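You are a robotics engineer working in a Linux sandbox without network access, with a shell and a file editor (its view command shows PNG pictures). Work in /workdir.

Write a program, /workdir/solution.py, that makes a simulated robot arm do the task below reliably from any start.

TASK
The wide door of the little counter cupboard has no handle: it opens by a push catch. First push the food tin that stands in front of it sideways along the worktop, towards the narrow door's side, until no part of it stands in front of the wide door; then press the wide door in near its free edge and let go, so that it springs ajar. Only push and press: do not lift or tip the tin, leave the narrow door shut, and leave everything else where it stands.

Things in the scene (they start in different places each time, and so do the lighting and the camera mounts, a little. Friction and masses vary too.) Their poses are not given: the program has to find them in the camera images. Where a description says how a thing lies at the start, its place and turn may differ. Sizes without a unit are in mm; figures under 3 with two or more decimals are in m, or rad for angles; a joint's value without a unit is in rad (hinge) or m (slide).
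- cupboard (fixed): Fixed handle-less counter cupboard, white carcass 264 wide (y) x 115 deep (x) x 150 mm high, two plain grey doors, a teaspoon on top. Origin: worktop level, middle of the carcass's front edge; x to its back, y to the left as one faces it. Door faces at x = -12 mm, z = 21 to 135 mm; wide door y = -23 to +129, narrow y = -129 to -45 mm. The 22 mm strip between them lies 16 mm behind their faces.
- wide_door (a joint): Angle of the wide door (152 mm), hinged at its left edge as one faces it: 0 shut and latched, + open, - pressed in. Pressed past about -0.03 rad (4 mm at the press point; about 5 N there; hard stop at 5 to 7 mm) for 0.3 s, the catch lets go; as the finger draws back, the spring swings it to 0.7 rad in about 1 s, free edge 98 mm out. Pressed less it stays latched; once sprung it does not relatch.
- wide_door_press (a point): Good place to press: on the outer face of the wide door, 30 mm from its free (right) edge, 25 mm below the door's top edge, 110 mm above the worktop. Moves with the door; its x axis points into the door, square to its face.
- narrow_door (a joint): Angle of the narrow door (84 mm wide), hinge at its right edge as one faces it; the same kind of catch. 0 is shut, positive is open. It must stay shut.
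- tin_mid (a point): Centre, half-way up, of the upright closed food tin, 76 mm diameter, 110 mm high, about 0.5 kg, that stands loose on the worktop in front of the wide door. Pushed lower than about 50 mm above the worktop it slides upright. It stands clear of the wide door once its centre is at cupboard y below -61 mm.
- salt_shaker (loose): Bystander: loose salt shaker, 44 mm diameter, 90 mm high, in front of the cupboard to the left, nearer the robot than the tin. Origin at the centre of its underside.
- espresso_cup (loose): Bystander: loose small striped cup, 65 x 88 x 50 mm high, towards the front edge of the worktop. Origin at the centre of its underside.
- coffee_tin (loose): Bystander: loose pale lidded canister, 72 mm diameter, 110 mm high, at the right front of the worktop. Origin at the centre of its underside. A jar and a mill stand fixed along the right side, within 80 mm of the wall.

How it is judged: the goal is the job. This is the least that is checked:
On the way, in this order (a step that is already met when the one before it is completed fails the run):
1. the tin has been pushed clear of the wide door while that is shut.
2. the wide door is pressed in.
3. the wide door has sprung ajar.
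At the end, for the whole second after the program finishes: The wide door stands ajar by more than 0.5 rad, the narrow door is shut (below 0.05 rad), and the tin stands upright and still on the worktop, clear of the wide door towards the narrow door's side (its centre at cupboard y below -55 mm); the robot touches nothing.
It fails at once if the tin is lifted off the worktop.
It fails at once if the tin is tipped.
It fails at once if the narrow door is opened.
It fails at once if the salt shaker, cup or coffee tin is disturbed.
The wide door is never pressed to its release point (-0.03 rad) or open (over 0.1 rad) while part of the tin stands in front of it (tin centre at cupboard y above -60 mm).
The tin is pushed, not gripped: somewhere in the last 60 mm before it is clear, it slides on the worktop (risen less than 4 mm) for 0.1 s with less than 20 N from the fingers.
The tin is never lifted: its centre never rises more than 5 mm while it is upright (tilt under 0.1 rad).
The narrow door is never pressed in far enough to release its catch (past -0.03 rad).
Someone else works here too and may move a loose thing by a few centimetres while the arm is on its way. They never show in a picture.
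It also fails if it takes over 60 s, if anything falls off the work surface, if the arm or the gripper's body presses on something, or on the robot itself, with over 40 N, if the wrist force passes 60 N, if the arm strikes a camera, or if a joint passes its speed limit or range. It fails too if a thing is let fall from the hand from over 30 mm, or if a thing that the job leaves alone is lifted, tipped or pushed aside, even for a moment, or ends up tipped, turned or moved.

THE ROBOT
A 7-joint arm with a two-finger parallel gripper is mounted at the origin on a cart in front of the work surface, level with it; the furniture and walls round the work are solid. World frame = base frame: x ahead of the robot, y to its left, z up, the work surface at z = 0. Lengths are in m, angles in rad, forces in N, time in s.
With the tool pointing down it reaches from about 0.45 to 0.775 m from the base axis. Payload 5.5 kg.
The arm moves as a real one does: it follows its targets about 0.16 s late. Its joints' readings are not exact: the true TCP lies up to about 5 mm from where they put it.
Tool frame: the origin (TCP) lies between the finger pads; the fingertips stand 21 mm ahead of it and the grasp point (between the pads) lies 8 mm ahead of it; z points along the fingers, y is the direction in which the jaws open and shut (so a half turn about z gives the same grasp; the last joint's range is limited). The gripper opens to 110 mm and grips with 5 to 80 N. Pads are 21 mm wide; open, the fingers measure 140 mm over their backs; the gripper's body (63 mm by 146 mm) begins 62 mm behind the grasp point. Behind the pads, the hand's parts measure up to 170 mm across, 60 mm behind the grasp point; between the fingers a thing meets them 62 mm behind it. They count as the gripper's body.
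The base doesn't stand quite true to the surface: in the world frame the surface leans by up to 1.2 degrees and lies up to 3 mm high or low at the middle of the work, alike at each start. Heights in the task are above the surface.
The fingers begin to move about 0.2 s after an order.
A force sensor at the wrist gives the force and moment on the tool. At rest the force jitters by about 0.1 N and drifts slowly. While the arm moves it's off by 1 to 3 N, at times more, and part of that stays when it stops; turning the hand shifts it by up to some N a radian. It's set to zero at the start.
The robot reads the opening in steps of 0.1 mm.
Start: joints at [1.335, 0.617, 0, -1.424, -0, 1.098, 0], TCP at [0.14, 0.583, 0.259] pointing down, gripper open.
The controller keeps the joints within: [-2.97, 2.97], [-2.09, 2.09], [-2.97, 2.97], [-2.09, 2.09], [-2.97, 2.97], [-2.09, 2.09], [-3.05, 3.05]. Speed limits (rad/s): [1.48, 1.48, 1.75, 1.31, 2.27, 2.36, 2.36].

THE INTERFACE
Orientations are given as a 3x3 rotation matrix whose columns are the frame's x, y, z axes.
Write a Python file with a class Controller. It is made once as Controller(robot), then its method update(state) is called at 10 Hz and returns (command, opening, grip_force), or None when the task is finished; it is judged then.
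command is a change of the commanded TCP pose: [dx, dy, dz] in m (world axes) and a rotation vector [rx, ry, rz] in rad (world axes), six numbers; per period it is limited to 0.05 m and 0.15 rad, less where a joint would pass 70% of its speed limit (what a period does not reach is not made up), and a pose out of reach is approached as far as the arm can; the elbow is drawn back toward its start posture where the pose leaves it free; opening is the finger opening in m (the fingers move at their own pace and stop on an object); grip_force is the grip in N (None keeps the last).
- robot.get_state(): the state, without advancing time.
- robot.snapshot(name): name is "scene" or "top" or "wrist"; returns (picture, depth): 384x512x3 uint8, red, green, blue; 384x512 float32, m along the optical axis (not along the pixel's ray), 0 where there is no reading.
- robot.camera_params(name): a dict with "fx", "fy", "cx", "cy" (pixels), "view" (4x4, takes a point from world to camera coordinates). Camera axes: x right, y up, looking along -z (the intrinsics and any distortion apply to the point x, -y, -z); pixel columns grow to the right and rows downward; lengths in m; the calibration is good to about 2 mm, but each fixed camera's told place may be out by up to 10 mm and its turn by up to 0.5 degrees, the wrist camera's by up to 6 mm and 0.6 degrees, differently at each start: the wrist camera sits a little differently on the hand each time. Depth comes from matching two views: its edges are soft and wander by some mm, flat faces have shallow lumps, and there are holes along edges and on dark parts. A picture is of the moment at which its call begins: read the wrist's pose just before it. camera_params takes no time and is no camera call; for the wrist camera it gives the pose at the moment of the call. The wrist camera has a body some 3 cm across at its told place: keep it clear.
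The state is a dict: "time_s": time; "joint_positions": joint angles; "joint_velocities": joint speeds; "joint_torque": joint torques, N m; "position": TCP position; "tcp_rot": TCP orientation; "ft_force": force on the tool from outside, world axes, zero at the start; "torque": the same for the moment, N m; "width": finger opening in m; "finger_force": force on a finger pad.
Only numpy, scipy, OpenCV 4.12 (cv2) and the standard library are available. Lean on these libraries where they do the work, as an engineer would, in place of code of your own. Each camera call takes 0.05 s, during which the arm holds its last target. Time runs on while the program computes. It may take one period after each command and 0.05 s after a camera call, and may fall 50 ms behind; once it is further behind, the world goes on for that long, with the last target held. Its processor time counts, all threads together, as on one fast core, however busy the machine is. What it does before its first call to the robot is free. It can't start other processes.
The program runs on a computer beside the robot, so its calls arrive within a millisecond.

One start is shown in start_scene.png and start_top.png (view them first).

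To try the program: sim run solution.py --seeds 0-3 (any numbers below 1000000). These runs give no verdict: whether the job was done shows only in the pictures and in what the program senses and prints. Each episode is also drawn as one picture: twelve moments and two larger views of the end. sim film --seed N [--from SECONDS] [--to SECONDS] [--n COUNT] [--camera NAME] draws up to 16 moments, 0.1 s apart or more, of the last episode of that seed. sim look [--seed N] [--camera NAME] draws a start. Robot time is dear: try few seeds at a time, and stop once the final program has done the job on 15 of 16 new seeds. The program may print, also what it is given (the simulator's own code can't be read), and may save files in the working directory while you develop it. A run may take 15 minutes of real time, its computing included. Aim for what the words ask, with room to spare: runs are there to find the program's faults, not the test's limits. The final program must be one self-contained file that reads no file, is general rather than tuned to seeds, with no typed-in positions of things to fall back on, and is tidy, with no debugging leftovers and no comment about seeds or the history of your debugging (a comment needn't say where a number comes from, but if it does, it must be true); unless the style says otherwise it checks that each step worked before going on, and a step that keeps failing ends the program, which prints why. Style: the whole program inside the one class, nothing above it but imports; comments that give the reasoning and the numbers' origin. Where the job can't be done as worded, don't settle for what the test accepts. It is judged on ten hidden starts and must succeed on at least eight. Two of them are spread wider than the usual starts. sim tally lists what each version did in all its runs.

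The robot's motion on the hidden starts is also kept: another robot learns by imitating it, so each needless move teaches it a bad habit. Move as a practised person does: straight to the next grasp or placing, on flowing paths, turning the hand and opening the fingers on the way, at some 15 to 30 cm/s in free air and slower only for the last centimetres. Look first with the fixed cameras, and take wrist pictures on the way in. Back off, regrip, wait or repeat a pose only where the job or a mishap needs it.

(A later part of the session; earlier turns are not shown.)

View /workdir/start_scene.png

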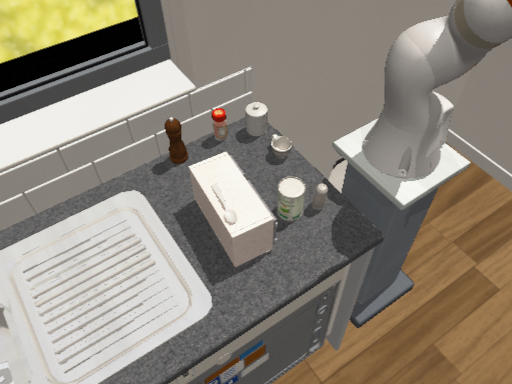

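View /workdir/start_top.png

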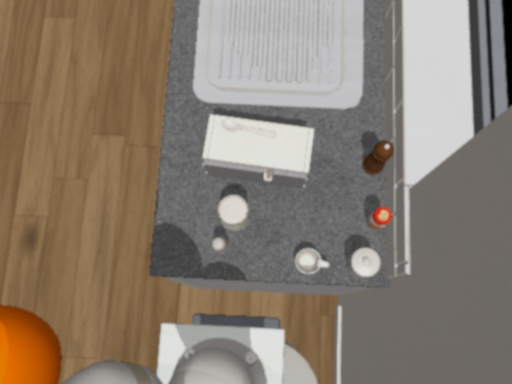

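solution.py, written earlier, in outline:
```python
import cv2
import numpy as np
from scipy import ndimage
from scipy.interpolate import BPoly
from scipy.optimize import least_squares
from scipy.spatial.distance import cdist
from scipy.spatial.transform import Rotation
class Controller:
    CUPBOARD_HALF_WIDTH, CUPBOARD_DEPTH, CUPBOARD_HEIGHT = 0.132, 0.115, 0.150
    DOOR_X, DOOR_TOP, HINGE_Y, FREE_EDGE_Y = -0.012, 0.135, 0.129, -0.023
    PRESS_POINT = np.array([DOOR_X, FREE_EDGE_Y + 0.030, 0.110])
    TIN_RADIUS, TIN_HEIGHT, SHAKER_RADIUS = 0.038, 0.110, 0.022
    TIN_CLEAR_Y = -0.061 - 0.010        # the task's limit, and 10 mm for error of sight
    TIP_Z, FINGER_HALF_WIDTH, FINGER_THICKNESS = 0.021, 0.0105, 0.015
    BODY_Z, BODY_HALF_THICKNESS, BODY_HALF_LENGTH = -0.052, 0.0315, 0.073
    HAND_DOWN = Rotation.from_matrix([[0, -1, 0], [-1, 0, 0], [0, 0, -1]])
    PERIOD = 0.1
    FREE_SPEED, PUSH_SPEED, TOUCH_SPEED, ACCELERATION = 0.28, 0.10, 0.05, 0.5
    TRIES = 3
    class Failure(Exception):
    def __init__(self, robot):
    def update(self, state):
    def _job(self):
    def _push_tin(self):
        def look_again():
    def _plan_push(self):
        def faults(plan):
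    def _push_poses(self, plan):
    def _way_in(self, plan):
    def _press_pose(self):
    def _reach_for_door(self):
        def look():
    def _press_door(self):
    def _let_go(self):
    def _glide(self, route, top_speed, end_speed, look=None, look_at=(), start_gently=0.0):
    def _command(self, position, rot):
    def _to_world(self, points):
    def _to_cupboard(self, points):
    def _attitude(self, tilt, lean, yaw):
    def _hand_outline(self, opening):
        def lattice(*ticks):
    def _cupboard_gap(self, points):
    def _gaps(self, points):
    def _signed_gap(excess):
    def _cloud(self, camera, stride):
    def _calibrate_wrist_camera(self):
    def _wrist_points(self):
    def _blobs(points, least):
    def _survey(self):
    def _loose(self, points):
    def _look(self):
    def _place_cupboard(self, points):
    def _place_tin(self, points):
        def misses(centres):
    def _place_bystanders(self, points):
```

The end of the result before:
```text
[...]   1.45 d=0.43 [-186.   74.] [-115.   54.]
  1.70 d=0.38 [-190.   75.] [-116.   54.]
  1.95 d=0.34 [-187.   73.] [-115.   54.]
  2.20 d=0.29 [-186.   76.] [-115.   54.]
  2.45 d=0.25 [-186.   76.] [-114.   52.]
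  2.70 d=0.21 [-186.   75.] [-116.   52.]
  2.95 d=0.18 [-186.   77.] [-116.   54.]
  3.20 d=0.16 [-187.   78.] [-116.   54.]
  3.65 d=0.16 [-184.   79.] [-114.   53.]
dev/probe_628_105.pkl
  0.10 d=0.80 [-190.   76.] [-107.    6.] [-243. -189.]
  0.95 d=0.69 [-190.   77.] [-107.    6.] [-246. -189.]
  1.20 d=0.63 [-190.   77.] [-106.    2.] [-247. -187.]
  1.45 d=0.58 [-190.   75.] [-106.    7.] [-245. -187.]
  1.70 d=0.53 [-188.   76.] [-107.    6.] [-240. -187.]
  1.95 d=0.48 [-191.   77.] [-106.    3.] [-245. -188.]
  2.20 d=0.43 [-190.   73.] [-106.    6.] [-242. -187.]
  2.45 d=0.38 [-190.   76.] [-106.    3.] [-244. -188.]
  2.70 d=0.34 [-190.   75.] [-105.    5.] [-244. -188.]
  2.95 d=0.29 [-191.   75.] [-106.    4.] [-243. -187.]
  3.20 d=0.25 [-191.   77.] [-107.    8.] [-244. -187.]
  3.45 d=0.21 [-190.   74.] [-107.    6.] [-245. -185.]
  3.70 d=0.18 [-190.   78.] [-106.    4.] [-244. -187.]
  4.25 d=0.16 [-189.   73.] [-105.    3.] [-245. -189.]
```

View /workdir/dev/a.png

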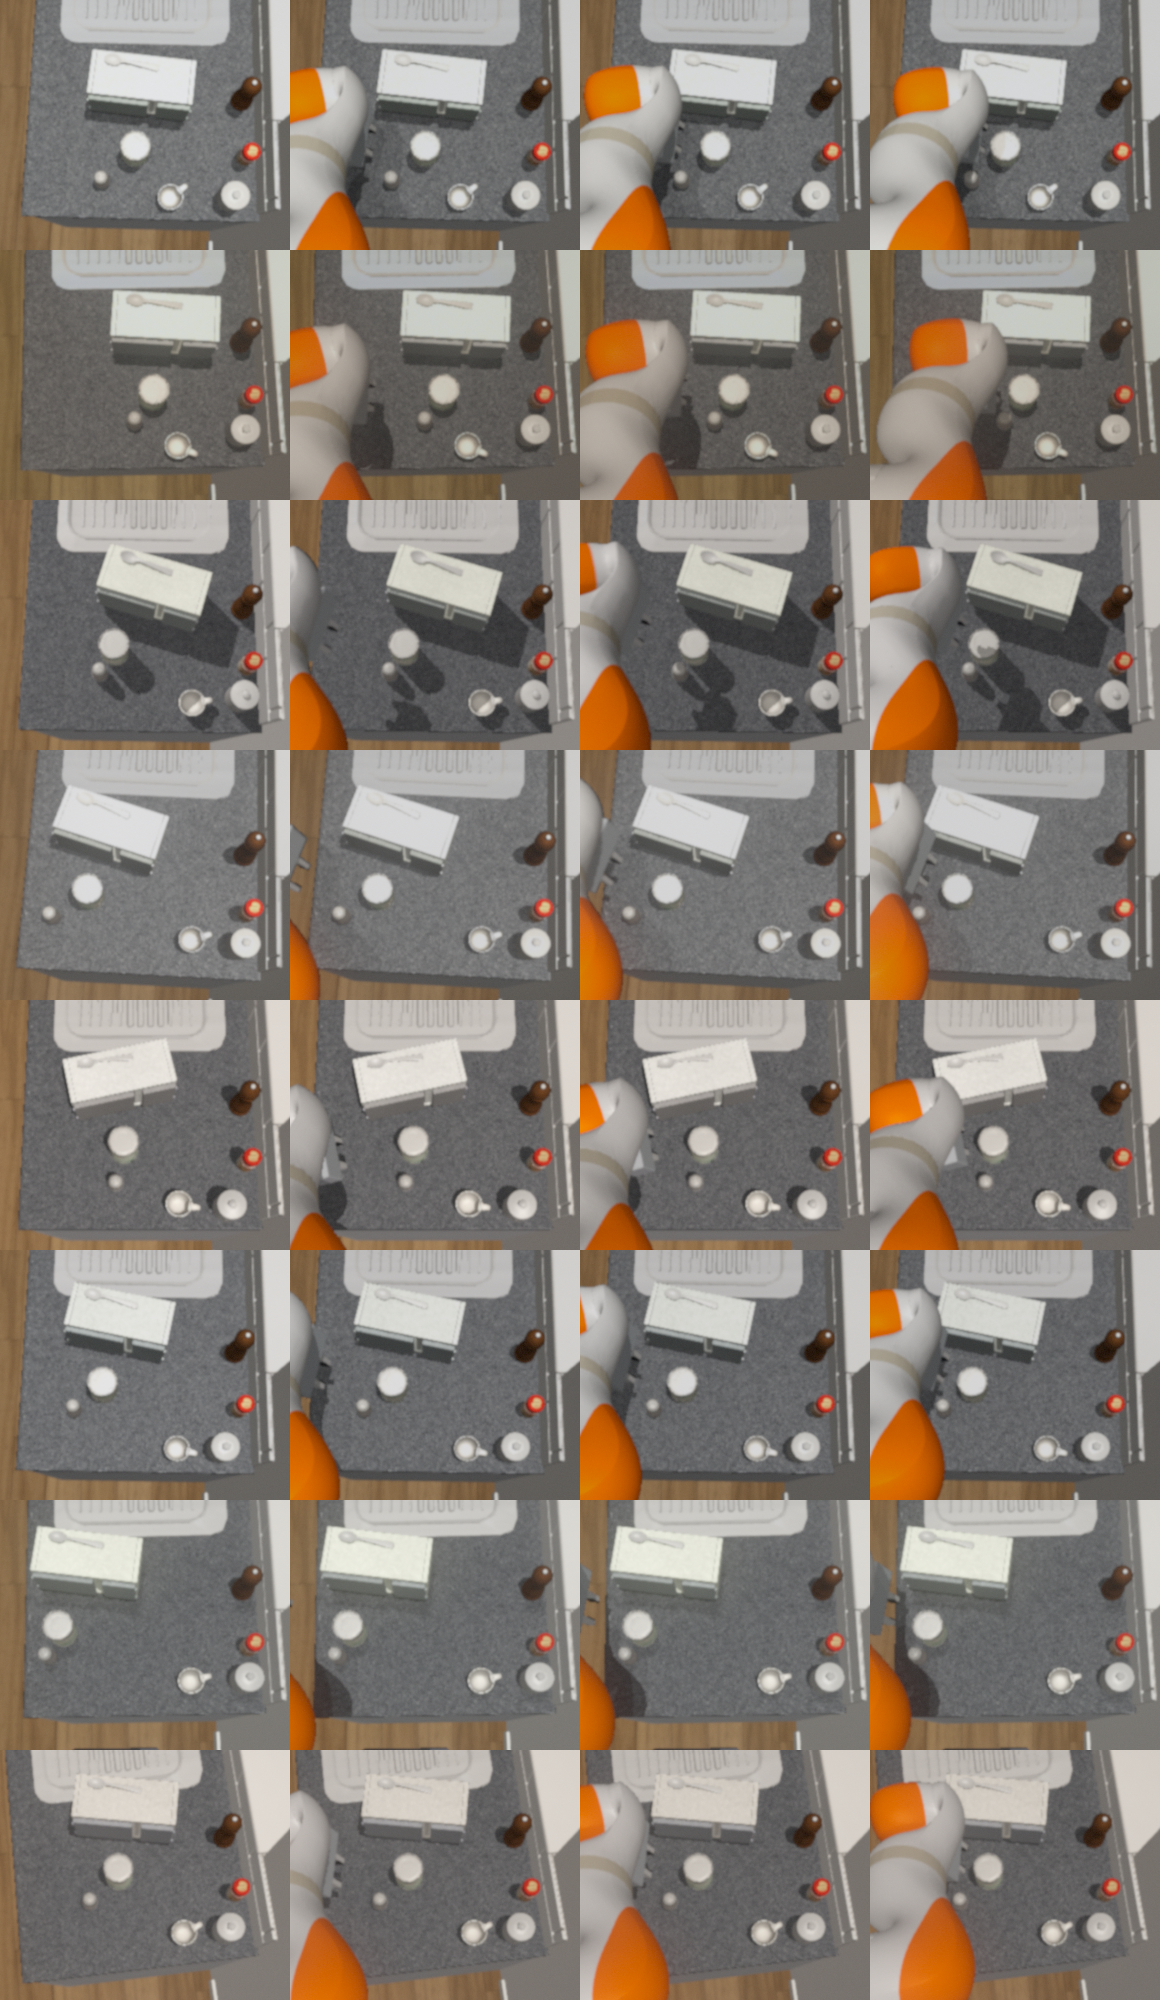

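```bash
cd /workdir; cat > solution.py <<'E'
import cv2
import numpy as np
from scipy import ndimage
from scipy.interpolate import BSpline
from scipy.optimize import least_squares
from scipy.spatial.distance import cdist
from scipy.spatial.transform import Rotation


class Controller:
    """Push the tin aside, then press the wide door so that it springs ajar.

    The top camera gives the rough layout; wrist pictures on the way refine it.
    The tin is pushed in the notch between the two half-open fingertips, which
    keeps it centred, and the door is pressed with the back of the shut fingers.

    Places are kept in the cupboard's frame (x to its back, y to its left, z up
    from the worktop), so the top camera's error, which they all share, drops
    out once the wrist camera has found the cupboard. Units: m, rad, N, s.
    """

    # The scene, from the task's description.
    CUPBOARD_HALF_WIDTH, CUPBOARD_DEPTH, CUPBOARD_HEIGHT = 0.132, 0.115, 0.150
    DOOR_X, DOOR_TOP, HINGE_Y, FREE_EDGE_Y = -0.012, 0.135, 0.129, -0.023
    PRESS_POINT = np.array([DOOR_X, FREE_EDGE_Y + 0.030, DOOR_TOP - 0.025])
    TIN_RADIUS, TIN_HEIGHT = 0.038, 0.110
    SHAKER_RADIUS, SHAKER_HEIGHT = 0.022, 0.090
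    TIN_CLEAR_Y = -0.061 - 0.010  # the task's limit, and 10 mm for error of sight
    AJAR = 0.5 + 0.08             # likewise

    # The hand in the tool frame, from the robot's description.
    TIP_Z, FINGER_HALF_WIDTH, FINGER_THICKNESS = 0.021, 0.0105, 0.015
    BODY_Z, BODY_HALF_THICKNESS, BODY_HALF_LENGTH = -0.052, 0.0315, 0.073
    # Pointing down, jaws square to the doors, wrist camera on the left so that it
    # trails the push. This is near the start attitude, so the hand hardly turns.
    HAND_DOWN = Rotation.from_matrix([[0, -1, 0], [-1, 0, 0], [0, 0, -1]])

    # The arm has the links of a KUKA iiwa 14, which fit the given start pose. With
    # the elbow at its limit, its wrist is 0.412 from the shoulder; keep a little more.
    SHOULDER, WRIST_TO_TCP, LEAST_REACH = np.array([0, 0, 0.36]), 0.263, 0.420

    PERIOD = 0.1
    FREE_SPEED, NEAR_SPEED, PUSH_SPEED, TOUCH_SPEED = 0.28, 0.18, 0.10, 0.05
    ACCELERATION, BRAKING = 0.5, 0.35
    TRIES = 3

    class Failure(Exception):
        """A step cannot be done; the message says why."""

    def __init__(self, robot):
        self.robot = robot
        self.state = None
        self.script = self._job()

    def update(self, state):
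        self.state = state
        try:
            return next(self.script, None)
        except self.Failure as why:
            print(f"Stopped: {why}.")
            return None

    # ------------------------------------------------------------------ the job

    def _job(self):
        """The whole job, as a generator of one command a period."""
        self._adopt_pose()
        self.opening = self.state["width"]
        self._calibrate_wrist_camera()
        self._survey()
        self._plan_push()

        pushes = presses = 0
        while True:
            if self.tin[1] > self.TIN_CLEAR_Y:
                if pushes == self.TRIES:
                    raise self.Failure("the tin still stands in front of the wide door")
                yield from self._get_behind_tin(from_afar=pushes == 0)
                yield from self._push_tin()
                pushes += 1
            if not (yield from self._reach_for_door(after_push=presses == 0)):
                yield from self._settle()
                continue
            # The catch needs about 5 N and the force sensor can be 3 N off; a
            # press that did not release it is followed by a firmer one.
            yield from self._press_door(force=9.0 + 4.0 * presses)
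            presses += 1
            if (yield from self._let_go()):
                print("Done: the tin is clear and the wide door stands ajar.")
                return
            if presses == self.TRIES:
                raise self.Failure("the wide door did not spring ajar")

    def _get_behind_tin(self, from_afar):
        """Swoop down to just behind the tin, looking on the way in case things were moved."""
        def top_look():
            self._place_things(self._to_cupboard(self._cloud("top", 1)))
            self._plan_push()

        def wrist_look():
            self._look()
            self._plan_push()

        if from_afar:
            # The arm hides nothing from the top camera until the last 0.15 m or so.
            yield from self._glide(lambda: self._way_in(self.plan), self.FREE_SPEED, self.TOUCH_SPEED,
                                   looks=[(0.22, top_look), (0.11, wrist_look), (0.04, wrist_look)])
        for _ in range(self.TRIES):
            wrist_look()
            way, rot = self._way_in(self.plan)
            across, along, height = self._attitude(0, 0, self.plan[2]).inv().apply(
                self._to_cupboard(self.state["position"]) - way[-1])[[1, 0, 2]]
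            # The notch takes up far more than 6 mm sideways. The hand may still be
            # some way behind its target, as the arm follows late.
            if self.tin_seen and abs(across) < 0.006 and abs(height) < 0.005 and abs(along) < 0.03:
                if self.least_gap < 0:
                    raise self.Failure("there is no room to push the tin past its neighbours")
                return
            yield from self._settle()
            here = self._to_cupboard(self.target)
            # From higher up, keep that height until behind the tin.
            detour = [np.r_[way[-2][:2], max(here[2], way[-2][2])], *way[-2:]]
            yield from self._glide(lambda: (detour, rot), self.NEAR_SPEED, 0.0)
            yield from self._settle()
        raise self.Failure("the fingers could not be lined up behind the tin")

    def _push_tin(self):
        rot, _, end = self._push_poses(self.plan)
        # Slowly until the fingers have met the tin, so as not to knock it.
        yield from self._glide(lambda: ([end], rot), self.PUSH_SPEED, 0.0, gently_for=0.02)
        self.tin, self.tin_seen = self.plan[-2:].copy(), False

    def _reach_for_door(self, after_push):
        """Go to just short of the press point; False if the tin turns out not to be clear."""
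        rot, touch = self._press_pose()
        here = self._to_cupboard(self.target)
        way = [touch - [0.045, 0, 0], touch - [0.004, 0, 0]]
        if here[2] < touch[2]:
            # Off the tin first, and up before forward: the hand's body has to pass
            # over the cupboard's top.
            way = [here + [0, 0.035, 0.01], np.r_[here[0], touch[1:]], *way]

        def tin_in_the_way():
            self._look()
            return self.tin[1] > self.TIN_CLEAR_Y

        def look_and_shut():
            self.opening = 0.0
            return tin_in_the_way()

        looks = [(0.09, look_and_shut)] if after_push or self.opening else []
        yield from self._glide(lambda: (way, rot), self.NEAR_SPEED, 0.02, looks=looks)
        if self.tin[1] > self.TIN_CLEAR_Y or tin_in_the_way():
            return False
        if not self.tin_seen:
            raise self.Failure("the tin is not to be seen where it was pushed")
        return True

    def _press_door(self, force):
        """Feel the door in against its stop and hold it there."""
        _, touch = self._press_pose()
        inward = self.axes[:, 0]
        idle, held = self.state["ft_force"], 0
        for _ in range(40):
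            depth = (self._to_cupboard(self.state["position"]) - touch)[0]
            if depth < -0.002:
                idle = self.state["ft_force"]
            felt = (idle - self.state["ft_force"]) @ inward
            held += felt > force - 2.0
            # The catch needs 0.3 s; the stop is 7 mm in at most.
            if held == 5 or depth > 0.012:
                break
            # Against the stop the arm gives about 1 mm for 8 N; so this gain takes
            # up the missing force in about the time the arm needs to follow.
            step = np.clip(0.00015 * (force - felt), -0.001, 0.0015)
            yield self._command(self.target + step * inward, self.target_rot)
        self.speed = 0.0

    def _let_go(self):
        """Draw back and up out of the door's swing; True once it is seen ajar."""
        rot, touch = self._press_pose()
        way = [touch + [-0.04, 0, 0], touch + [-0.06, 0, 0.055]]
        yield from self._glide(lambda: (way, rot), self.NEAR_SPEED, 0.0)
        for _ in range(10):  # the swing takes about 1 s
            yield self._command(self.target, self.target_rot)
            if self._door_angle() > self.AJAR:
                return True
        return False

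    # ----------------------------------------------------------------- planning

    def _plan_push(self):
        """Choose how to hold the hand and where to leave the tin, keeping all gaps wide.

        The fingers are short: pushing below the 50 mm at which the tin may tip, the
        hand's body passes only just over the tin's lid and the shaker, and close to
        the door. Tilting helps with the lid but brings the body down to the shaker.
        """
        # Tilt, lean, yaw, opening, height of the push, the tin's last x and y:
        # what is wanted, how far below and above that it may be, and how readily.
        wanted = np.array([0.24, 0.0, 0.0, 0.040, 0.043, self.tin[0], -0.090])
        below = np.array([0.12, 0.30, 0.40, 0.014, 0.005, 0.035, 0.005])
        above = np.array([0.25, 0.30, 0.40, 0.004, 0.003, 0.035, 0.010])
        give = np.array([0.15, 0.12, 0.15, 0.008, 0.004, 0.015, 0.008])
        angles = np.linspace(0, 2 * np.pi, 16, endpoint=False)
        rim = self.TIN_RADIUS * np.c_[np.cos(angles), np.sin(angles), np.zeros(16)]

        def room(plan):
            """Gaps from hand and tin to their neighbours, over the lid, and reach to spare."""
            rot, start, end = self._push_poses(plan)
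            behind = start + 0.055 * np.array([-np.sin(plan[2]), np.cos(plan[2]), 0.4])
            path = np.vstack([behind, (behind + start) / 2, np.linspace(start, end, 8)])
            hand = path[:, None] + rot.apply(self._hand_outline(plan[3]))
            tin = np.c_[np.linspace(self.tin, plan[-2:], 6)[1:], np.zeros(5)][:, None] + rim
            lid = rot.apply(rim + [*self.tin, self.TIN_HEIGHT] - start, inverse=True)
            wrists = self._to_world(path - rot.apply([0, 0, self.WRIST_TO_TCP]))
            return (np.r_[self._gaps(hand), self._gaps(tin)], lid[:, 2].min() - self.BODY_Z,
                    np.linalg.norm(wrists - self.SHOULDER, axis=1).min() - self.LEAST_REACH)

        def faults(plan):
            gaps, over_lid, spare_reach = room(plan)
            short = np.r_[0.016 - gaps, 2 * (0.009 - over_lid), 0.006 - spare_reach]
            # The notch holds the tin only while it faces roughly the way it moves.
            skew = plan[2] - np.arctan2(plan[-2] - self.tin[0], self.tin[1] - plan[-1])
            return np.r_[(plan - wanted) / give, skew / 0.2, np.maximum(short, 0) / 0.003]

        self.plan = least_squares(faults, wanted, bounds=(wanted - below, wanted + above),
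                                  x_scale=give, max_nfev=8).x
        gaps, over_lid, _ = room(self.plan)
        self.least_gap = min(gaps.min(), over_lid)
        self.opening = self.plan[3]

    def _push_poses(self, plan):
        """The hand's attitude, and its TCP at the first and the last touch of the tin."""
        tilt, lean, yaw, opening, height = plan[:5]
        rot = self._attitude(tilt, lean, yaw)
        # The fingertips' leading inner corners span a chord of the tin.
        chord = np.sqrt(self.TIN_RADIUS ** 2 - (opening / 2) ** 2)
        offset = (np.array([-chord * np.sin(yaw), chord * np.cos(yaw), height])
                  - rot.apply([self.FINGER_HALF_WIDTH, 0, self.TIP_Z]))
        return rot, np.r_[self.tin, 0] + offset, np.r_[plan[-2:], 0] + offset

    def _way_in(self, plan):
        """A route that is in line with the push while the fingers are still above the shaker."""
        rot, start, _ = self._push_poses(plan)
        back, up = np.array([-np.sin(plan[2]), np.cos(plan[2]), 0]), np.array([0, 0, 1])
        steps = [(0.17, 0.21), (0.08, 0.11), (0.055, 0), (0.012, 0)]
        return [start + behind * back + over * up for behind, over in steps], rot

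    def _press_pose(self):
        """The hand's attitude, and its TCP when the shut fingers just touch the door."""
        # Leaning back, only the fingertip meets the door and the finger's shank
        # stays off the carcass above it. The tilt stays as it was for the push.
        rot = self._attitude(self.plan[0], 0.15, 0.0)
        return rot, self.PRESS_POINT - rot.apply([0, -self.FINGER_THICKNESS, self.TIP_Z])

    # ------------------------------------------------------------------- motion

    def _glide(self, route, top_speed, end_speed, looks=(), gently_for=0.0):
        """Follow a smooth curve from the present target, turning the hand on the way.

        route() gives the curve's control points and the last attitude in the cupboard's
        frame; it is asked each period, so that the curve follows what was last seen.
        looks holds (distance left, call) pairs; a call that returns True ends the move.
        """
        first, first_rot = self.target, self.target_rot
        looks, grid = list(looks), np.linspace(0, 1, 200)
        # Sliding the tin takes only a few N: much more means the hand has met something.
        force_limit = np.linalg.norm(self.state["ft_force"]) + 15.0
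        shape, last_rot, along, gone = None, None, 0.0, 0.0
        while along < 1:
            if np.linalg.norm(self.state["ft_force"]) > force_limit:
                yield self._command(self.state["position"], self.target_rot)
                raise self.Failure("the hand met something in its way")
            way, rot = route()
            way = np.vstack([first, self._to_world(np.array(way))])
            rot = Rotation.from_matrix(self.axes) * rot
            if shape is None:
                shape, last_rot = way, rot
            # A new sighting bends the route over a few periods, not with a jerk.
            shape = shape + np.clip(way - shape, -0.01, 0.01)
            last_rot = Rotation.from_rotvec(np.clip((rot * last_rot.inv()).as_rotvec(), -0.05, 0.05)) * last_rot

            degree = min(3, len(shape) - 1)
            knots = np.pad(np.linspace(0, 1, len(shape) - degree + 1), degree, "edge")
            curve = BSpline(knots, shape, degree)
            arc = np.r_[0, np.cumsum(np.linalg.norm(np.diff(curve(grid), axis=0), axis=1))]
            done = np.interp(along, grid, arc)
            # The speed from which braking in whole periods just reaches end_speed.
            half_step = self.BRAKING * self.PERIOD / 2
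            braked = np.sqrt(end_speed ** 2 + 2 * self.BRAKING * (arc[-1] - done) + half_step ** 2) - half_step
            self.speed = min(self.speed + self.ACCELERATION * self.PERIOD, max(braked, end_speed, 0.01),
                             self.TOUCH_SPEED if gone < gently_for else top_speed)
            done += self.speed * self.PERIOD
            gone += self.speed * self.PERIOD
            along = np.interp(done, arc, grid)

            # The turn eases in and out, and is over before the last part of the way.
            part = min(1, done / (0.85 * arc[-1]))
            turn = (last_rot * first_rot.inv()).as_rotvec() * part ** 2 * (3 - 2 * part)
            yield self._command(curve(along), Rotation.from_rotvec(turn) * first_rot)
            if looks and arc[-1] - done < looks[0][0] and looks.pop(0)[1]():
                return
        self.speed = end_speed

    def _command(self, position, rot):
        """The command that takes the arm's target to a pose in the world."""
        # Too near the base the elbow would meet its limit: swing the wrist outward.
        behind = rot.apply([0, 0, -self.WRIST_TO_TCP])
        reach = position + behind - self.SHOULDER
        short = self.LEAST_REACH - np.linalg.norm(reach)
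        if short > 0:
            axis = np.cross(behind, reach / np.linalg.norm(reach))
            rot = Rotation.from_rotvec(axis * short / (axis @ axis)) * rot
        change = np.r_[position - self.target, (rot * self.target_rot.inv()).as_rotvec()]
        self.target, self.target_rot = position, rot
        return change, self.opening, 40.0  # a firm grip, so the fingers do not give

    def _settle(self):
        """After a mishap, let the arm come to rest and start afresh from where it is."""
        for _ in range(5):
            yield self._command(self.target, self.target_rot)
        self._adopt_pose()

    def _adopt_pose(self):
        self.target = self.state["position"].copy()
        self.target_rot = Rotation.from_matrix(self.state["tcp_rot"])
        self.speed = 0.0

    # ----------------------------------------------------------------- geometry

    def _to_world(self, points):
        return points @ self.axes.T + self.origin

    def _to_cupboard(self, points):
        return (points - self.origin) @ self.axes

    def _attitude(self, tilt, lean, yaw):
        """The hand with its body tilted to the left, leaning away from the doors, and yawed."""
        return Rotation.from_euler("xyz", [-tilt, -lean, yaw]) * self.HAND_DOWN

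    def _hand_outline(self, opening):
        """Points on the fingers' outer edges and the body's lower part, in the tool frame."""
        def lattice(*ticks):
            return np.stack(np.meshgrid(*ticks), -1).reshape(-1, 3)

        sides = np.array([-1, 1])
        fingers = lattice(sides * self.FINGER_HALF_WIDTH, sides * (opening / 2 + self.FINGER_THICKNESS),
                          np.linspace(self.TIP_Z, self.BODY_Z, 4))
        body = lattice(sides * self.BODY_HALF_THICKNESS, np.linspace(-1, 1, 7) * self.BODY_HALF_LENGTH,
                       [self.BODY_Z, self.BODY_Z - 0.035])
        return np.vstack([fingers, body])

    def _gaps(self, points):
        """Least distance from the points to the cupboard and to each bystander."""
        points = points.reshape(-1, 3)
        beside = cdist(points[:, :2], self.bystanders[:, :2]) - self.bystanders[:, 2]
        over = points[:, 2:] - self.bystanders[:, 3]
        return np.r_[self._cupboard_gap(points).min(), self._distance(np.stack([beside, over], -1)).min(0)]

    def _cupboard_gap(self, points):
        low = [self.DOOR_X, -self.CUPBOARD_HALF_WIDTH, -np.inf]
        high = [self.CUPBOARD_DEPTH, self.CUPBOARD_HALF_WIDTH, self.CUPBOARD_HEIGHT]
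        return self._distance(np.maximum(low - points, points - high))

    @staticmethod
    def _distance(beyond):
        """Distance to a solid (negative inside), from how far a point is beyond its faces."""
        return np.linalg.norm(np.maximum(beyond, 0), axis=-1) + np.minimum(beyond.max(-1), 0)

    # ----------------------------------------------------------- the top camera

    def _cloud(self, camera, stride):
        """A depth picture as world points, less the smeared ones along edges."""
        params = self.robot.camera_params(camera)
        depth = self.robot.snapshot(camera)[1]
        jump = cv2.morphologyEx(depth, cv2.MORPH_GRADIENT, np.ones((3, 3), np.uint8))
        good = (depth > 0) & (jump < 0.03 * depth)
        rows, cols = (stride * index for index in np.nonzero(good[::stride, ::stride]))
        rays = np.c_[(cols - params["cx"]) / params["fx"], (params["cy"] - rows) / params["fy"],
                     -np.ones(len(rows))]
        view = params["view"]
        return (rays * depth[rows, cols, None] - view[:3, 3]) @ view[:3, :3]

    @staticmethod
    def _blobs(points, least):
        """Groups of at least so many points that hang together in plan view."""
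        if len(points) < least:
            return []
        cells = ((points[:, :2] - points[:, :2].min(0)) / 0.005).astype(int)
        grid = np.zeros(cells.max(0) + 1, bool)
        grid[tuple(cells.T)] = True
        labels = ndimage.label(grid, np.ones((3, 3)))[0][tuple(cells.T)]
        return [points[labels == k].astype(np.float32) for k in np.flatnonzero(np.bincount(labels) >= least)]

    def _survey(self):
        """Find the worktop, the cupboard by the height and size of its top, and the loose things."""
        points = self._cloud("top", 1)
        points = points[(np.abs(points - [0.6, 0, 0.1]) < [0.35, 0.5, 0.15]).all(1)]  # ahead and in reach
        flat = points[np.abs(points[:, 2]) < 0.03][::20]
        plane = least_squares(lambda p: flat[:, :2] @ p[:2] + p[2] - flat[:, 2], np.zeros(3),
                              loss="cauchy", f_scale=0.003).x
        up = np.r_[-plane[:2], 1] / np.linalg.norm(np.r_[plane[:2], 1])
        heights = (points - [0, 0, plane[2]]) @ up
        feet = points - np.outer(heights, up)

        size = np.array([self.CUPBOARD_DEPTH, 2 * self.CUPBOARD_HALF_WIDTH])
        tops = self._blobs(feet[np.abs(heights - self.CUPBOARD_HEIGHT) < 0.012], 500)
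        boxes = [cv2.minAreaRect(top[:, :2].copy()) for top in tops]
        boxes = [box for box in boxes if np.abs(np.sort(box[1]) - size).max() < 0.03]
        if not boxes:
            raise self.Failure("the top camera does not show the cupboard")
        centre, sides, angle = boxes[0]
        angle = np.radians(angle) + (np.pi / 2 if sides[0] > sides[1] else 0)
        back = np.array([np.cos(angle), np.sin(angle)])
        back *= np.sign(back @ centre)  # the doors face the robot
        back = np.r_[back, back @ plane[:2]]
        back /= np.linalg.norm(back)
        self.axes = np.c_[back, np.cross(up, back), up]
        self.origin = np.r_[centre, centre @ plane[:2] + plane[2]] - back * self.CUPBOARD_DEPTH / 2

        self.tin, self.tin_seen = None, False
        self._place_things(self._to_cupboard(points))
        if self.tin is None:
            raise self.Failure("the top camera shows no tin in front of the wide door")

    def _place_things(self, points):
        """Place the tin, and all else that stands before the cupboard as upright cylinders."""
        points = points[(np.abs(points - [-0.17, 0, 0.075]) < [0.17, 0.25, 0.05]).all(1)]
        points = points[self._cupboard_gap(points) > 0.015]
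        # The canister has much the same lid, but stands nowhere near the wide door.
        door = [self.DOOR_X, (self.HINGE_Y + self.FREE_EDGE_Y) / 2]
        lids = [(np.array(centre), radius) for centre, radius in (
            cv2.minEnclosingCircle(lid[:, :2].copy())
            for lid in self._blobs(points[points[:, 2] > self.TIN_HEIGHT - 0.010], 200))]
        tins = [centre for centre, radius in lids
                if abs(radius - self.TIN_RADIUS) < 0.012 and np.linalg.norm(centre - door) < 0.2]
        if not tins:
            return
        self.tin = min(tins, key=lambda centre: np.linalg.norm(centre - door))

        rest = points[np.linalg.norm(points[:, :2] - self.tin, axis=1) > self.TIN_RADIUS + 0.008]
        cylinders = []
        for blob in self._blobs(rest, 40):
            centre, radius = cv2.minEnclosingCircle(blob[:, :2].copy())
            radius_and_height = [radius, blob[:, 2].max()]
            if radius < self.SHAKER_RADIUS + 0.005 and abs(blob[:, 2].max() - self.SHAKER_HEIGHT) < 0.01:
                radius_and_height = [self.SHAKER_RADIUS, self.SHAKER_HEIGHT]
            cylinders.append([*centre, *radius_and_height])
        self.bystanders = np.reshape(cylinders, (-1, 4))  # x, y, radius, height

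    # --------------------------------------------------------- the wrist camera

    def _calibrate_wrist_camera(self):
        """Find how far the camera sits from its told place, from where it sees the open fingers."""
        state = self.robot.get_state()
        points = (self._cloud("wrist", 1) - state["position"]) @ state["tcp_rot"]
        points = points[(np.abs(points) < [0.03, 0.085, 0.035]).all(1)]
        seen = []
        for side in (-1, 1):
            finger = points[points[:, 1] * side > 0.04]
            if len(finger) < 500:
                raise self.Failure("the wrist camera does not show the fingers")
            # About half of a finger's points lie on its flank that faces the camera.
            flank_x = np.percentile(finger[:, 0], 20)
            tip_z = np.percentile(finger[np.abs(finger[:, 0] - flank_x) < 0.0015, 2], 99.5)
            pad = finger[(finger[:, 0] > flank_x + 0.004) & (finger[:, 2] > tip_z - 0.022)]
            seen.append([flank_x, np.median(pad[:, 1]), tip_z])
        self.camera_error = np.mean(seen, axis=0) - [-self.FINGER_HALF_WIDTH, 0, self.TIP_Z]

    def _wrist_points(self):
        """What the wrist camera sees apart from the hand, and its own place, in the world."""
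        state = self.robot.get_state()
        rot, tcp = state["tcp_rot"], state["position"]
        eye = np.linalg.inv(self.robot.camera_params("wrist")["view"])[:3, 3] - rot @ self.camera_error
        points = (self._cloud("wrist", 3) - tcp) @ rot - self.camera_error
        body = (self.BODY_HALF_THICKNESS, self.BODY_HALF_LENGTH, self.BODY_Z)
        fingers = (self.FINGER_HALF_WIDTH, state["width"] / 2 + self.FINGER_THICKNESS, self.TIP_Z)
        for part in (body, fingers):
            points = points[(np.c_[np.abs(points[:, :2]), points[:, 2]] > np.add(part, 0.007)).any(1)]
        return points @ rot.T + tcp, eye

    def _look(self):
        """Refine the places of cupboard, tin and shaker from one wrist picture."""
        points, eye = self._wrist_points()
        self._refine_cupboard(points[::3])
        points, eye = self._to_cupboard(points), self._to_cupboard(eye)
        points = points[self._cupboard_gap(points) > 0.010]
        tin = self._find_cylinder(points, eye, self.tin, self.TIN_RADIUS, self.TIN_HEIGHT)
        if tin is not None:
            self.tin, self.tin_seen = tin, True
        points = points[np.linalg.norm(points[:, :2] - self.tin, axis=1) > self.TIN_RADIUS + 0.005]
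        for thing in self.bystanders:
            if thing[2] == self.SHAKER_RADIUS:
                # Only its lower part is a cylinder.
                shaker = self._find_cylinder(points[points[:, 2] < 0.05], eye, thing[:2], *thing[2:])
                if shaker is not None:
                    thing[:2] = shaker

    def _refine_cupboard(self, points):
        """Move the cupboard's frame onto the worktop, wide door and left wall as seen."""
        for gate in (0.025, 0.008, 0.004):
            local = self._to_cupboard(points)
            x, y, z = local.T
            upright = (z > 0.03) & (z < self.DOOR_TOP - 0.01)
            faces = [(2, 0.0, (x > -0.2) & (x < -0.03) & (np.abs(y) < 0.2)),
                     (0, self.DOOR_X, upright & (y > self.FREE_EDGE_Y + gate) & (y < self.HINGE_Y - gate - 0.005)),
                     (1, self.CUPBOARD_HALF_WIDTH, upright & (x > gate) & (x < self.CUPBOARD_DEPTH - gate))]
            # Point-to-plane fit of a small turn and shift; the first rows keep
            # still whatever this picture says nothing about.
            rows, misses = [np.diag([0.02, 0.02, 0.005, 0.1, 0.1, 0.1])], [np.zeros(6)]
            for axis, level, inside in faces:
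                face = local[inside & (np.abs(local[:, axis] - level) < gate)]
                if len(face) >= 25:
                    normals = np.tile(np.eye(3)[axis], (len(face), 1))
                    rows.append(np.c_[np.cross(face, normals), normals] / np.sqrt(len(face)))
                    misses.append((face[:, axis] - level) / np.sqrt(len(face)))
            change = np.linalg.lstsq(np.vstack(rows), np.concatenate(misses))[0]
            self.origin = self._to_world(change[3:])
            self.axes = self.axes @ Rotation.from_rotvec(change[:3]).as_matrix()

    @staticmethod
    def _find_cylinder(points, eye, guess, radius, height):
        """Centre of an upright cylinder within 50 mm of a guess; None if too little of it shows."""
        points = points[np.linalg.norm(points[:, :2] - guess, axis=1) < radius + 0.08]
        thinning = len(points) // 600 + 1
        points = points[::thinning]
        solid = points[points[:, 2] > 0.01]
        # Places that the camera saw through on its way to the points must be empty.
        rays = (eye - points) / np.linalg.norm(eye - points, axis=1, keepdims=True)
        empty = np.vstack([points + 0.01 * rays, points + 0.04 * rays])
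        empty = empty[empty[:, 2] < height - 0.005]

        def misses(centres):
            return np.maximum(cdist(centres, solid[:, :2]) - radius, solid[:, 2] - height)

        offsets = np.mgrid[-10:11, -10:11].reshape(2, -1).T * 0.005
        votes = ((np.abs(misses(guess + offsets)) < 0.003).sum(1)
                 - (cdist(guess + offsets, empty[:, :2]) < radius - 0.005).sum(1))
        # Of two places that fit about as well, take the nearer one.
        best = np.argmax(votes * (1 - 5 * np.linalg.norm(offsets, axis=1)))
        if votes[best] * thinning < 100:
            return None
        centre = least_squares(lambda centre: misses([centre])[0], guess + offsets[best],
                               loss="cauchy", f_scale=0.001).x
        # A mere sliver of the wall does not fix the centre.
        wall = solid[np.abs(misses([centre])[0]) < 0.003, :2]
        return centre if len(wall) and np.linalg.norm(np.ptp(wall, axis=0)) > 0.8 * radius else None

    def _door_angle(self):
        """The wide door's angle from its top edge, which is higher than the tin; 0 if unseen."""
        points = self._to_cupboard(self._wrist_points()[0])
        out, along = self.DOOR_X - points[:, 0], self.HINGE_Y - points[:, 1]
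        from_hinge = np.hypot(out, along)
        edge = ((from_hinge > 0.06) & (from_hinge < 0.145) & (out > -0.01)
                & (np.abs(points[:, 2] - (self.DOOR_TOP - 0.007)) < 0.011))
        return np.median(np.arctan2(out, along)[edge]) if edge.sum() > 20 else 0.0
E
cat > dev/replay.py <<'E'
import sys,pickle,time; sys.path.insert(0,'/workdir')
import numpy as np
from solution import Controller
np.set_printoptions(precision=4,suppress=True,linewidth=200)
class R:
    def get_state(s): return s.l[1]
    def snapshot(s,n): return s.l[3]
    def camera_params(s,n): return s.l[2]
def load(key):
    T,P=pickle.load(open('dev/log_%s.pkl'%key,'rb'))
    r=R();c=Controller(r);r.l=P[0];c._calibrate_wrist_camera();r.l=P[1];c._survey()
    return c,r,P,T
if __name__=='__main__':
    c,r,P,T=load(sys.argv[1]);print(c.tin,c.bystanders)
    for l in [l for l in P[2:] if l[0]=='wrist'][:3]:
        r.l=l;c.tin_seen=False;t=time.time();c._look();t1=time.time();c._plan_push()
        print(l[1]['time_s'],c.tin_seen,c.tin,c.bystanders[c.bystanders[:,2]==.022],c.plan,c.least_gap,t1-t,time.time()-t1)
    p=c._to_cupboard(c._wrist_points()[0]);s=c.bystanders[c.bystanders[:,2]==.022][0]
    d=np.linalg.norm(p[:,:2]-s[:2],axis=1)
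    for z in np.arange(.01,.09,.01):
        m=(d<.03)&(abs(p[:,2]-z)<.005)
        if m.any(): print(round(z,2),m.sum(),np.median(d[m]))
E
OMP_NUM_THREADS=1 python3 dev/replay.py 568_125
cat > dev/plantest.py <<'E'
import sys,pickle,glob,time; sys.path.insert(0,'/workdir')
import numpy as np
from solution import Controller
np.set_printoptions(precision=3,suppress=True,linewidth=200)
for f in sorted(glob.glob('dev/probe_*.pkl')):
    o,A,tin,log=pickle.load(open(f,'rb'));n,st,p,im=log[0]
    c=Controller(type('R',(),dict(camera_params=lambda s,n:p,snapshot=lambda s,n:im))());c._survey();t0=c.tin.copy();print(f,t0)
    for d in [(0,0),(.03,0),(-.03,0),(0,.03),(-.02,-.02),(-.02,.02)]:
        c.tin=t0+d
        if (np.linalg.norm(c.bystanders[:,:2]-c.tin,axis=1)-c.bystanders[:,2]-.038).min()<.003: continue
        t=time.time();c._plan_push();print('  ',d,c.plan,'gap %.1f'%(c.least_gap*1e3),'%.0f ms'%((time.time()-t)*1e3))
E
OMP_NUM_THREADS=1 python3 dev/plantest.py
```

```text
[-0.1015  0.0504] [[-0.1912  0.0747  0.022   0.09  ]
 [-0.1659 -0.1583  0.0431  0.049 ]
 [-0.1673 -0.2485  0.027   0.1025]]
2.5 False [-0.1015  0.0504] [[-0.1912  0.0747  0.022   0.09  ]] [ 0.2381  0.0059  0.0161  0.0394  0.0452 -0.0998 -0.0877] 0.008733089141180247 0.01584148406982422 0.03940582275390625
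2.85 True [-0.1071  0.0476] [[-0.1912  0.0747  0.022   0.09  ]] [ 0.2503 -0.0065  0.02    0.0394  0.0451 -0.1008 -0.087 ] 0.008731719128556054 0.014123201370239258 0.03998088836669922
3.2 True [-0.1081  0.0479] [[-0.1947  0.0724  0.022   0.09  ]] [ 0.2523 -0.0086  0.0206  0.0394  0.0451 -0.101  -0.0869] 0.008731670694539513 0.017163753509521484 0.039430856704711914
0.01 26 0.021114065864375985
0.02 31 0.022342136122138007
0.03 48 0.022879665666694634
0.04 58 0.02193447891293612
0.05 66 0.020247277686001746
0.06 38 0.019132522090405803
dev/probe_546_109.pkl [-0.106 -0.002]
   (0, 0) [ 0.256 -0.012 -0.001  0.039  0.045 -0.106 -0.09 ] gap 8.7 45 ms
   (0.03, 0) [ 0.291  0.177  0.05   0.038  0.045 -0.077 -0.09 ] gap 7.2 26 ms
   (-0.03, 0) [ 0.26  -0.019 -0.108  0.033  0.044 -0.118 -0.089] gap 8.7 29 ms
   (0, 0.03) [ 0.256 -0.012 -0.001  0.039  0.045 -0.106 -0.09 ] gap 8.7 36 ms
   (-0.02, -0.02) [ 0.273 -0.027 -0.012  0.038  0.045 -0.117 -0.089] gap 8.6 32 ms
   (-0.02, 0.02) [ 0.267 -0.009 -0.013  0.037  0.045 -0.117 -0.089] gap 8.7 23 ms
dev/probe_558_165.pkl [-0.113  0.015]
   (0, 0) [ 0.256 -0.012 -0.001  0.039  0.045 -0.113 -0.09 ] gap 8.7 39 ms
   (0.03, 0) [ 0.173  0.093  0.186  0.038  0.046 -0.085 -0.09 ] gap 8.4 32 ms
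   (-0.03, 0) [ 0.256  0.037 -0.329  0.026  0.044 -0.146 -0.09 ] gap 8.8 41 ms
   (0, 0.03) [ 0.256 -0.012 -0.001  0.039  0.045 -0.113 -0.09 ] gap 8.7 41 ms
   (-0.02, -0.02) [ 0.276 -0.    -0.169  0.034  0.044 -0.139 -0.09 ] gap 8.7 28 ms
dev/probe_559_121.pkl [-0.112  0.051]
   (0, 0) [ 0.267 -0.023 -0.011  0.039  0.045 -0.112 -0.09 ] gap 8.6 27 ms
   (0.03, 0) [ 0.16   0.107  0.156  0.038  0.045 -0.084 -0.09 ] gap 7.5 24 ms
   (0, 0.03) [ 0.262 -0.015 -0.001  0.039  0.045 -0.11  -0.09 ] gap 8.7 24 ms
   (-0.02, -0.02) [ 0.285  0.013 -0.281  0.029  0.044 -0.141 -0.09 ] gap 8.9 24 ms
dev/probe_567_4.pkl [-0.11   0.006]
   (0, 0) [ 0.256 -0.012 -0.001  0.039  0.045 -0.11  -0.09 ] gap 8.7 32 ms
   (0.03, 0) [ 0.169  0.103  0.234  0.037  0.046 -0.081 -0.09 ] gap 8.1 25 ms
   (-0.03, 0) [ 0.274  0.003 -0.229  0.032  0.044 -0.148 -0.09 ] gap 8.8 22 ms
   (0, 0.03) [ 0.256 -0.012 -0.001  0.039  0.045 -0.11  -0.09 ] gap 8.7 31 ms
   (-0.02, -0.02) [ 0.284 -0.032 -0.095  0.037  0.044 -0.133 -0.09 ] gap 8.4 25 ms
   (-0.02, 0.02) [ 0.267 -0.007 -0.124  0.032  0.044 -0.134 -0.09 ] gap 8.8 31 ms
dev/probe_588_65.pkl [-0.107  0.026]
   (0, 0) [ 0.256 -0.012 -0.001  0.039  0.045 -0.107 -0.09 ] gap 8.7 38 ms
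   (0.03, 0) [ 0.327  0.176  0.056  0.038  0.044 -0.077 -0.089] gap 7.9 30 ms
   (-0.03, 0) [ 0.265 -0.008 -0.162  0.031  0.044 -0.143 -0.09 ] gap 8.8 38 ms
   (0, 0.03) [ 0.256 -0.012 -0.001  0.039  0.045 -0.107 -0.09 ] gap 8.7 37 ms
   (-0.02, -0.02) [ 0.266 -0.015 -0.028  0.038  0.045 -0.128 -0.09 ] gap 8.7 37 ms
   (-0.02, 0.02) [ 0.268 -0.028 -0.02   0.038  0.045 -0.127 -0.09 ] gap 8.7 33 ms
dev/probe_598_50.pkl [-0.108  0.012]
   (0, 0) [ 0.256 -0.012 -0.001  0.039  0.045 -0.108 -0.09 ] gap 8.7 36 ms
   (0.03, 0) [ 0.161  0.115  0.253  0.037  0.046 -0.078 -0.09 ] gap 7.9 28 ms
   (-0.03, 0) [ 0.205 -0.019 -0.282  0.03   0.045 -0.147 -0.09 ] gap 8.5 28 ms
   (0, 0.03) [ 0.256 -0.012 -0.001  0.039  0.045 -0.108 -0.09 ] gap 8.7 36 ms
   (-0.02, -0.02) [ 0.258 -0.015 -0.177  0.035  0.044 -0.135 -0.09 ] gap 8.6 35 ms
   (-0.02, 0.02) [ 0.264  0.007 -0.237  0.027  0.044 -0.136 -0.09 ] gap 8.8 34 ms
dev/probe_606_-34.pkl [-0.116  0.052]
   (0, 0) [ 0.256 -0.012 -0.001  0.039  0.045 -0.116 -0.09 ] gap 8.7 29 ms
   (0.03, 0) [ 0.17   0.091  0.145  0.039  0.046 -0.087 -0.09 ] gap 8.4 26 ms
   (0, 0.03) [ 0.256 -0.012 -0.001  0.039  0.045 -0.116 -0.09 ] gap 8.7 27 ms
   (-0.02, -0.02) [ 0.264  0.006 -0.256  0.027  0.044 -0.145 -0.09 ] gap 8.8 29 ms
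dev/probe_628_105.pkl [-0.108 -0.001]
   (0, 0) [ 0.256 -0.012 -0.001  0.039  0.045 -0.108 -0.09 ] gap 8.7 31 ms
   (0.03, 0) [ 0.205  0.156  0.048  0.037  0.045 -0.078 -0.09 ] gap 7.2 29 ms
   (-0.03, 0) [ 0.272 -0.012 -0.19   0.034  0.044 -0.145 -0.09 ] gap 8.8 21 ms
   (0, 0.03) [ 0.256 -0.012 -0.001  0.039  0.045 -0.108 -0.09 ] gap 8.7 31 ms
   (-0.02, -0.02) [ 0.27  -0.029 -0.054  0.038  0.044 -0.13  -0.09 ] gap 8.4 25 ms
   (-0.02, 0.02) [ 0.27  -0.023 -0.079  0.037  0.044 -0.131 -0.09 ] gap 8.7 26 ms
```

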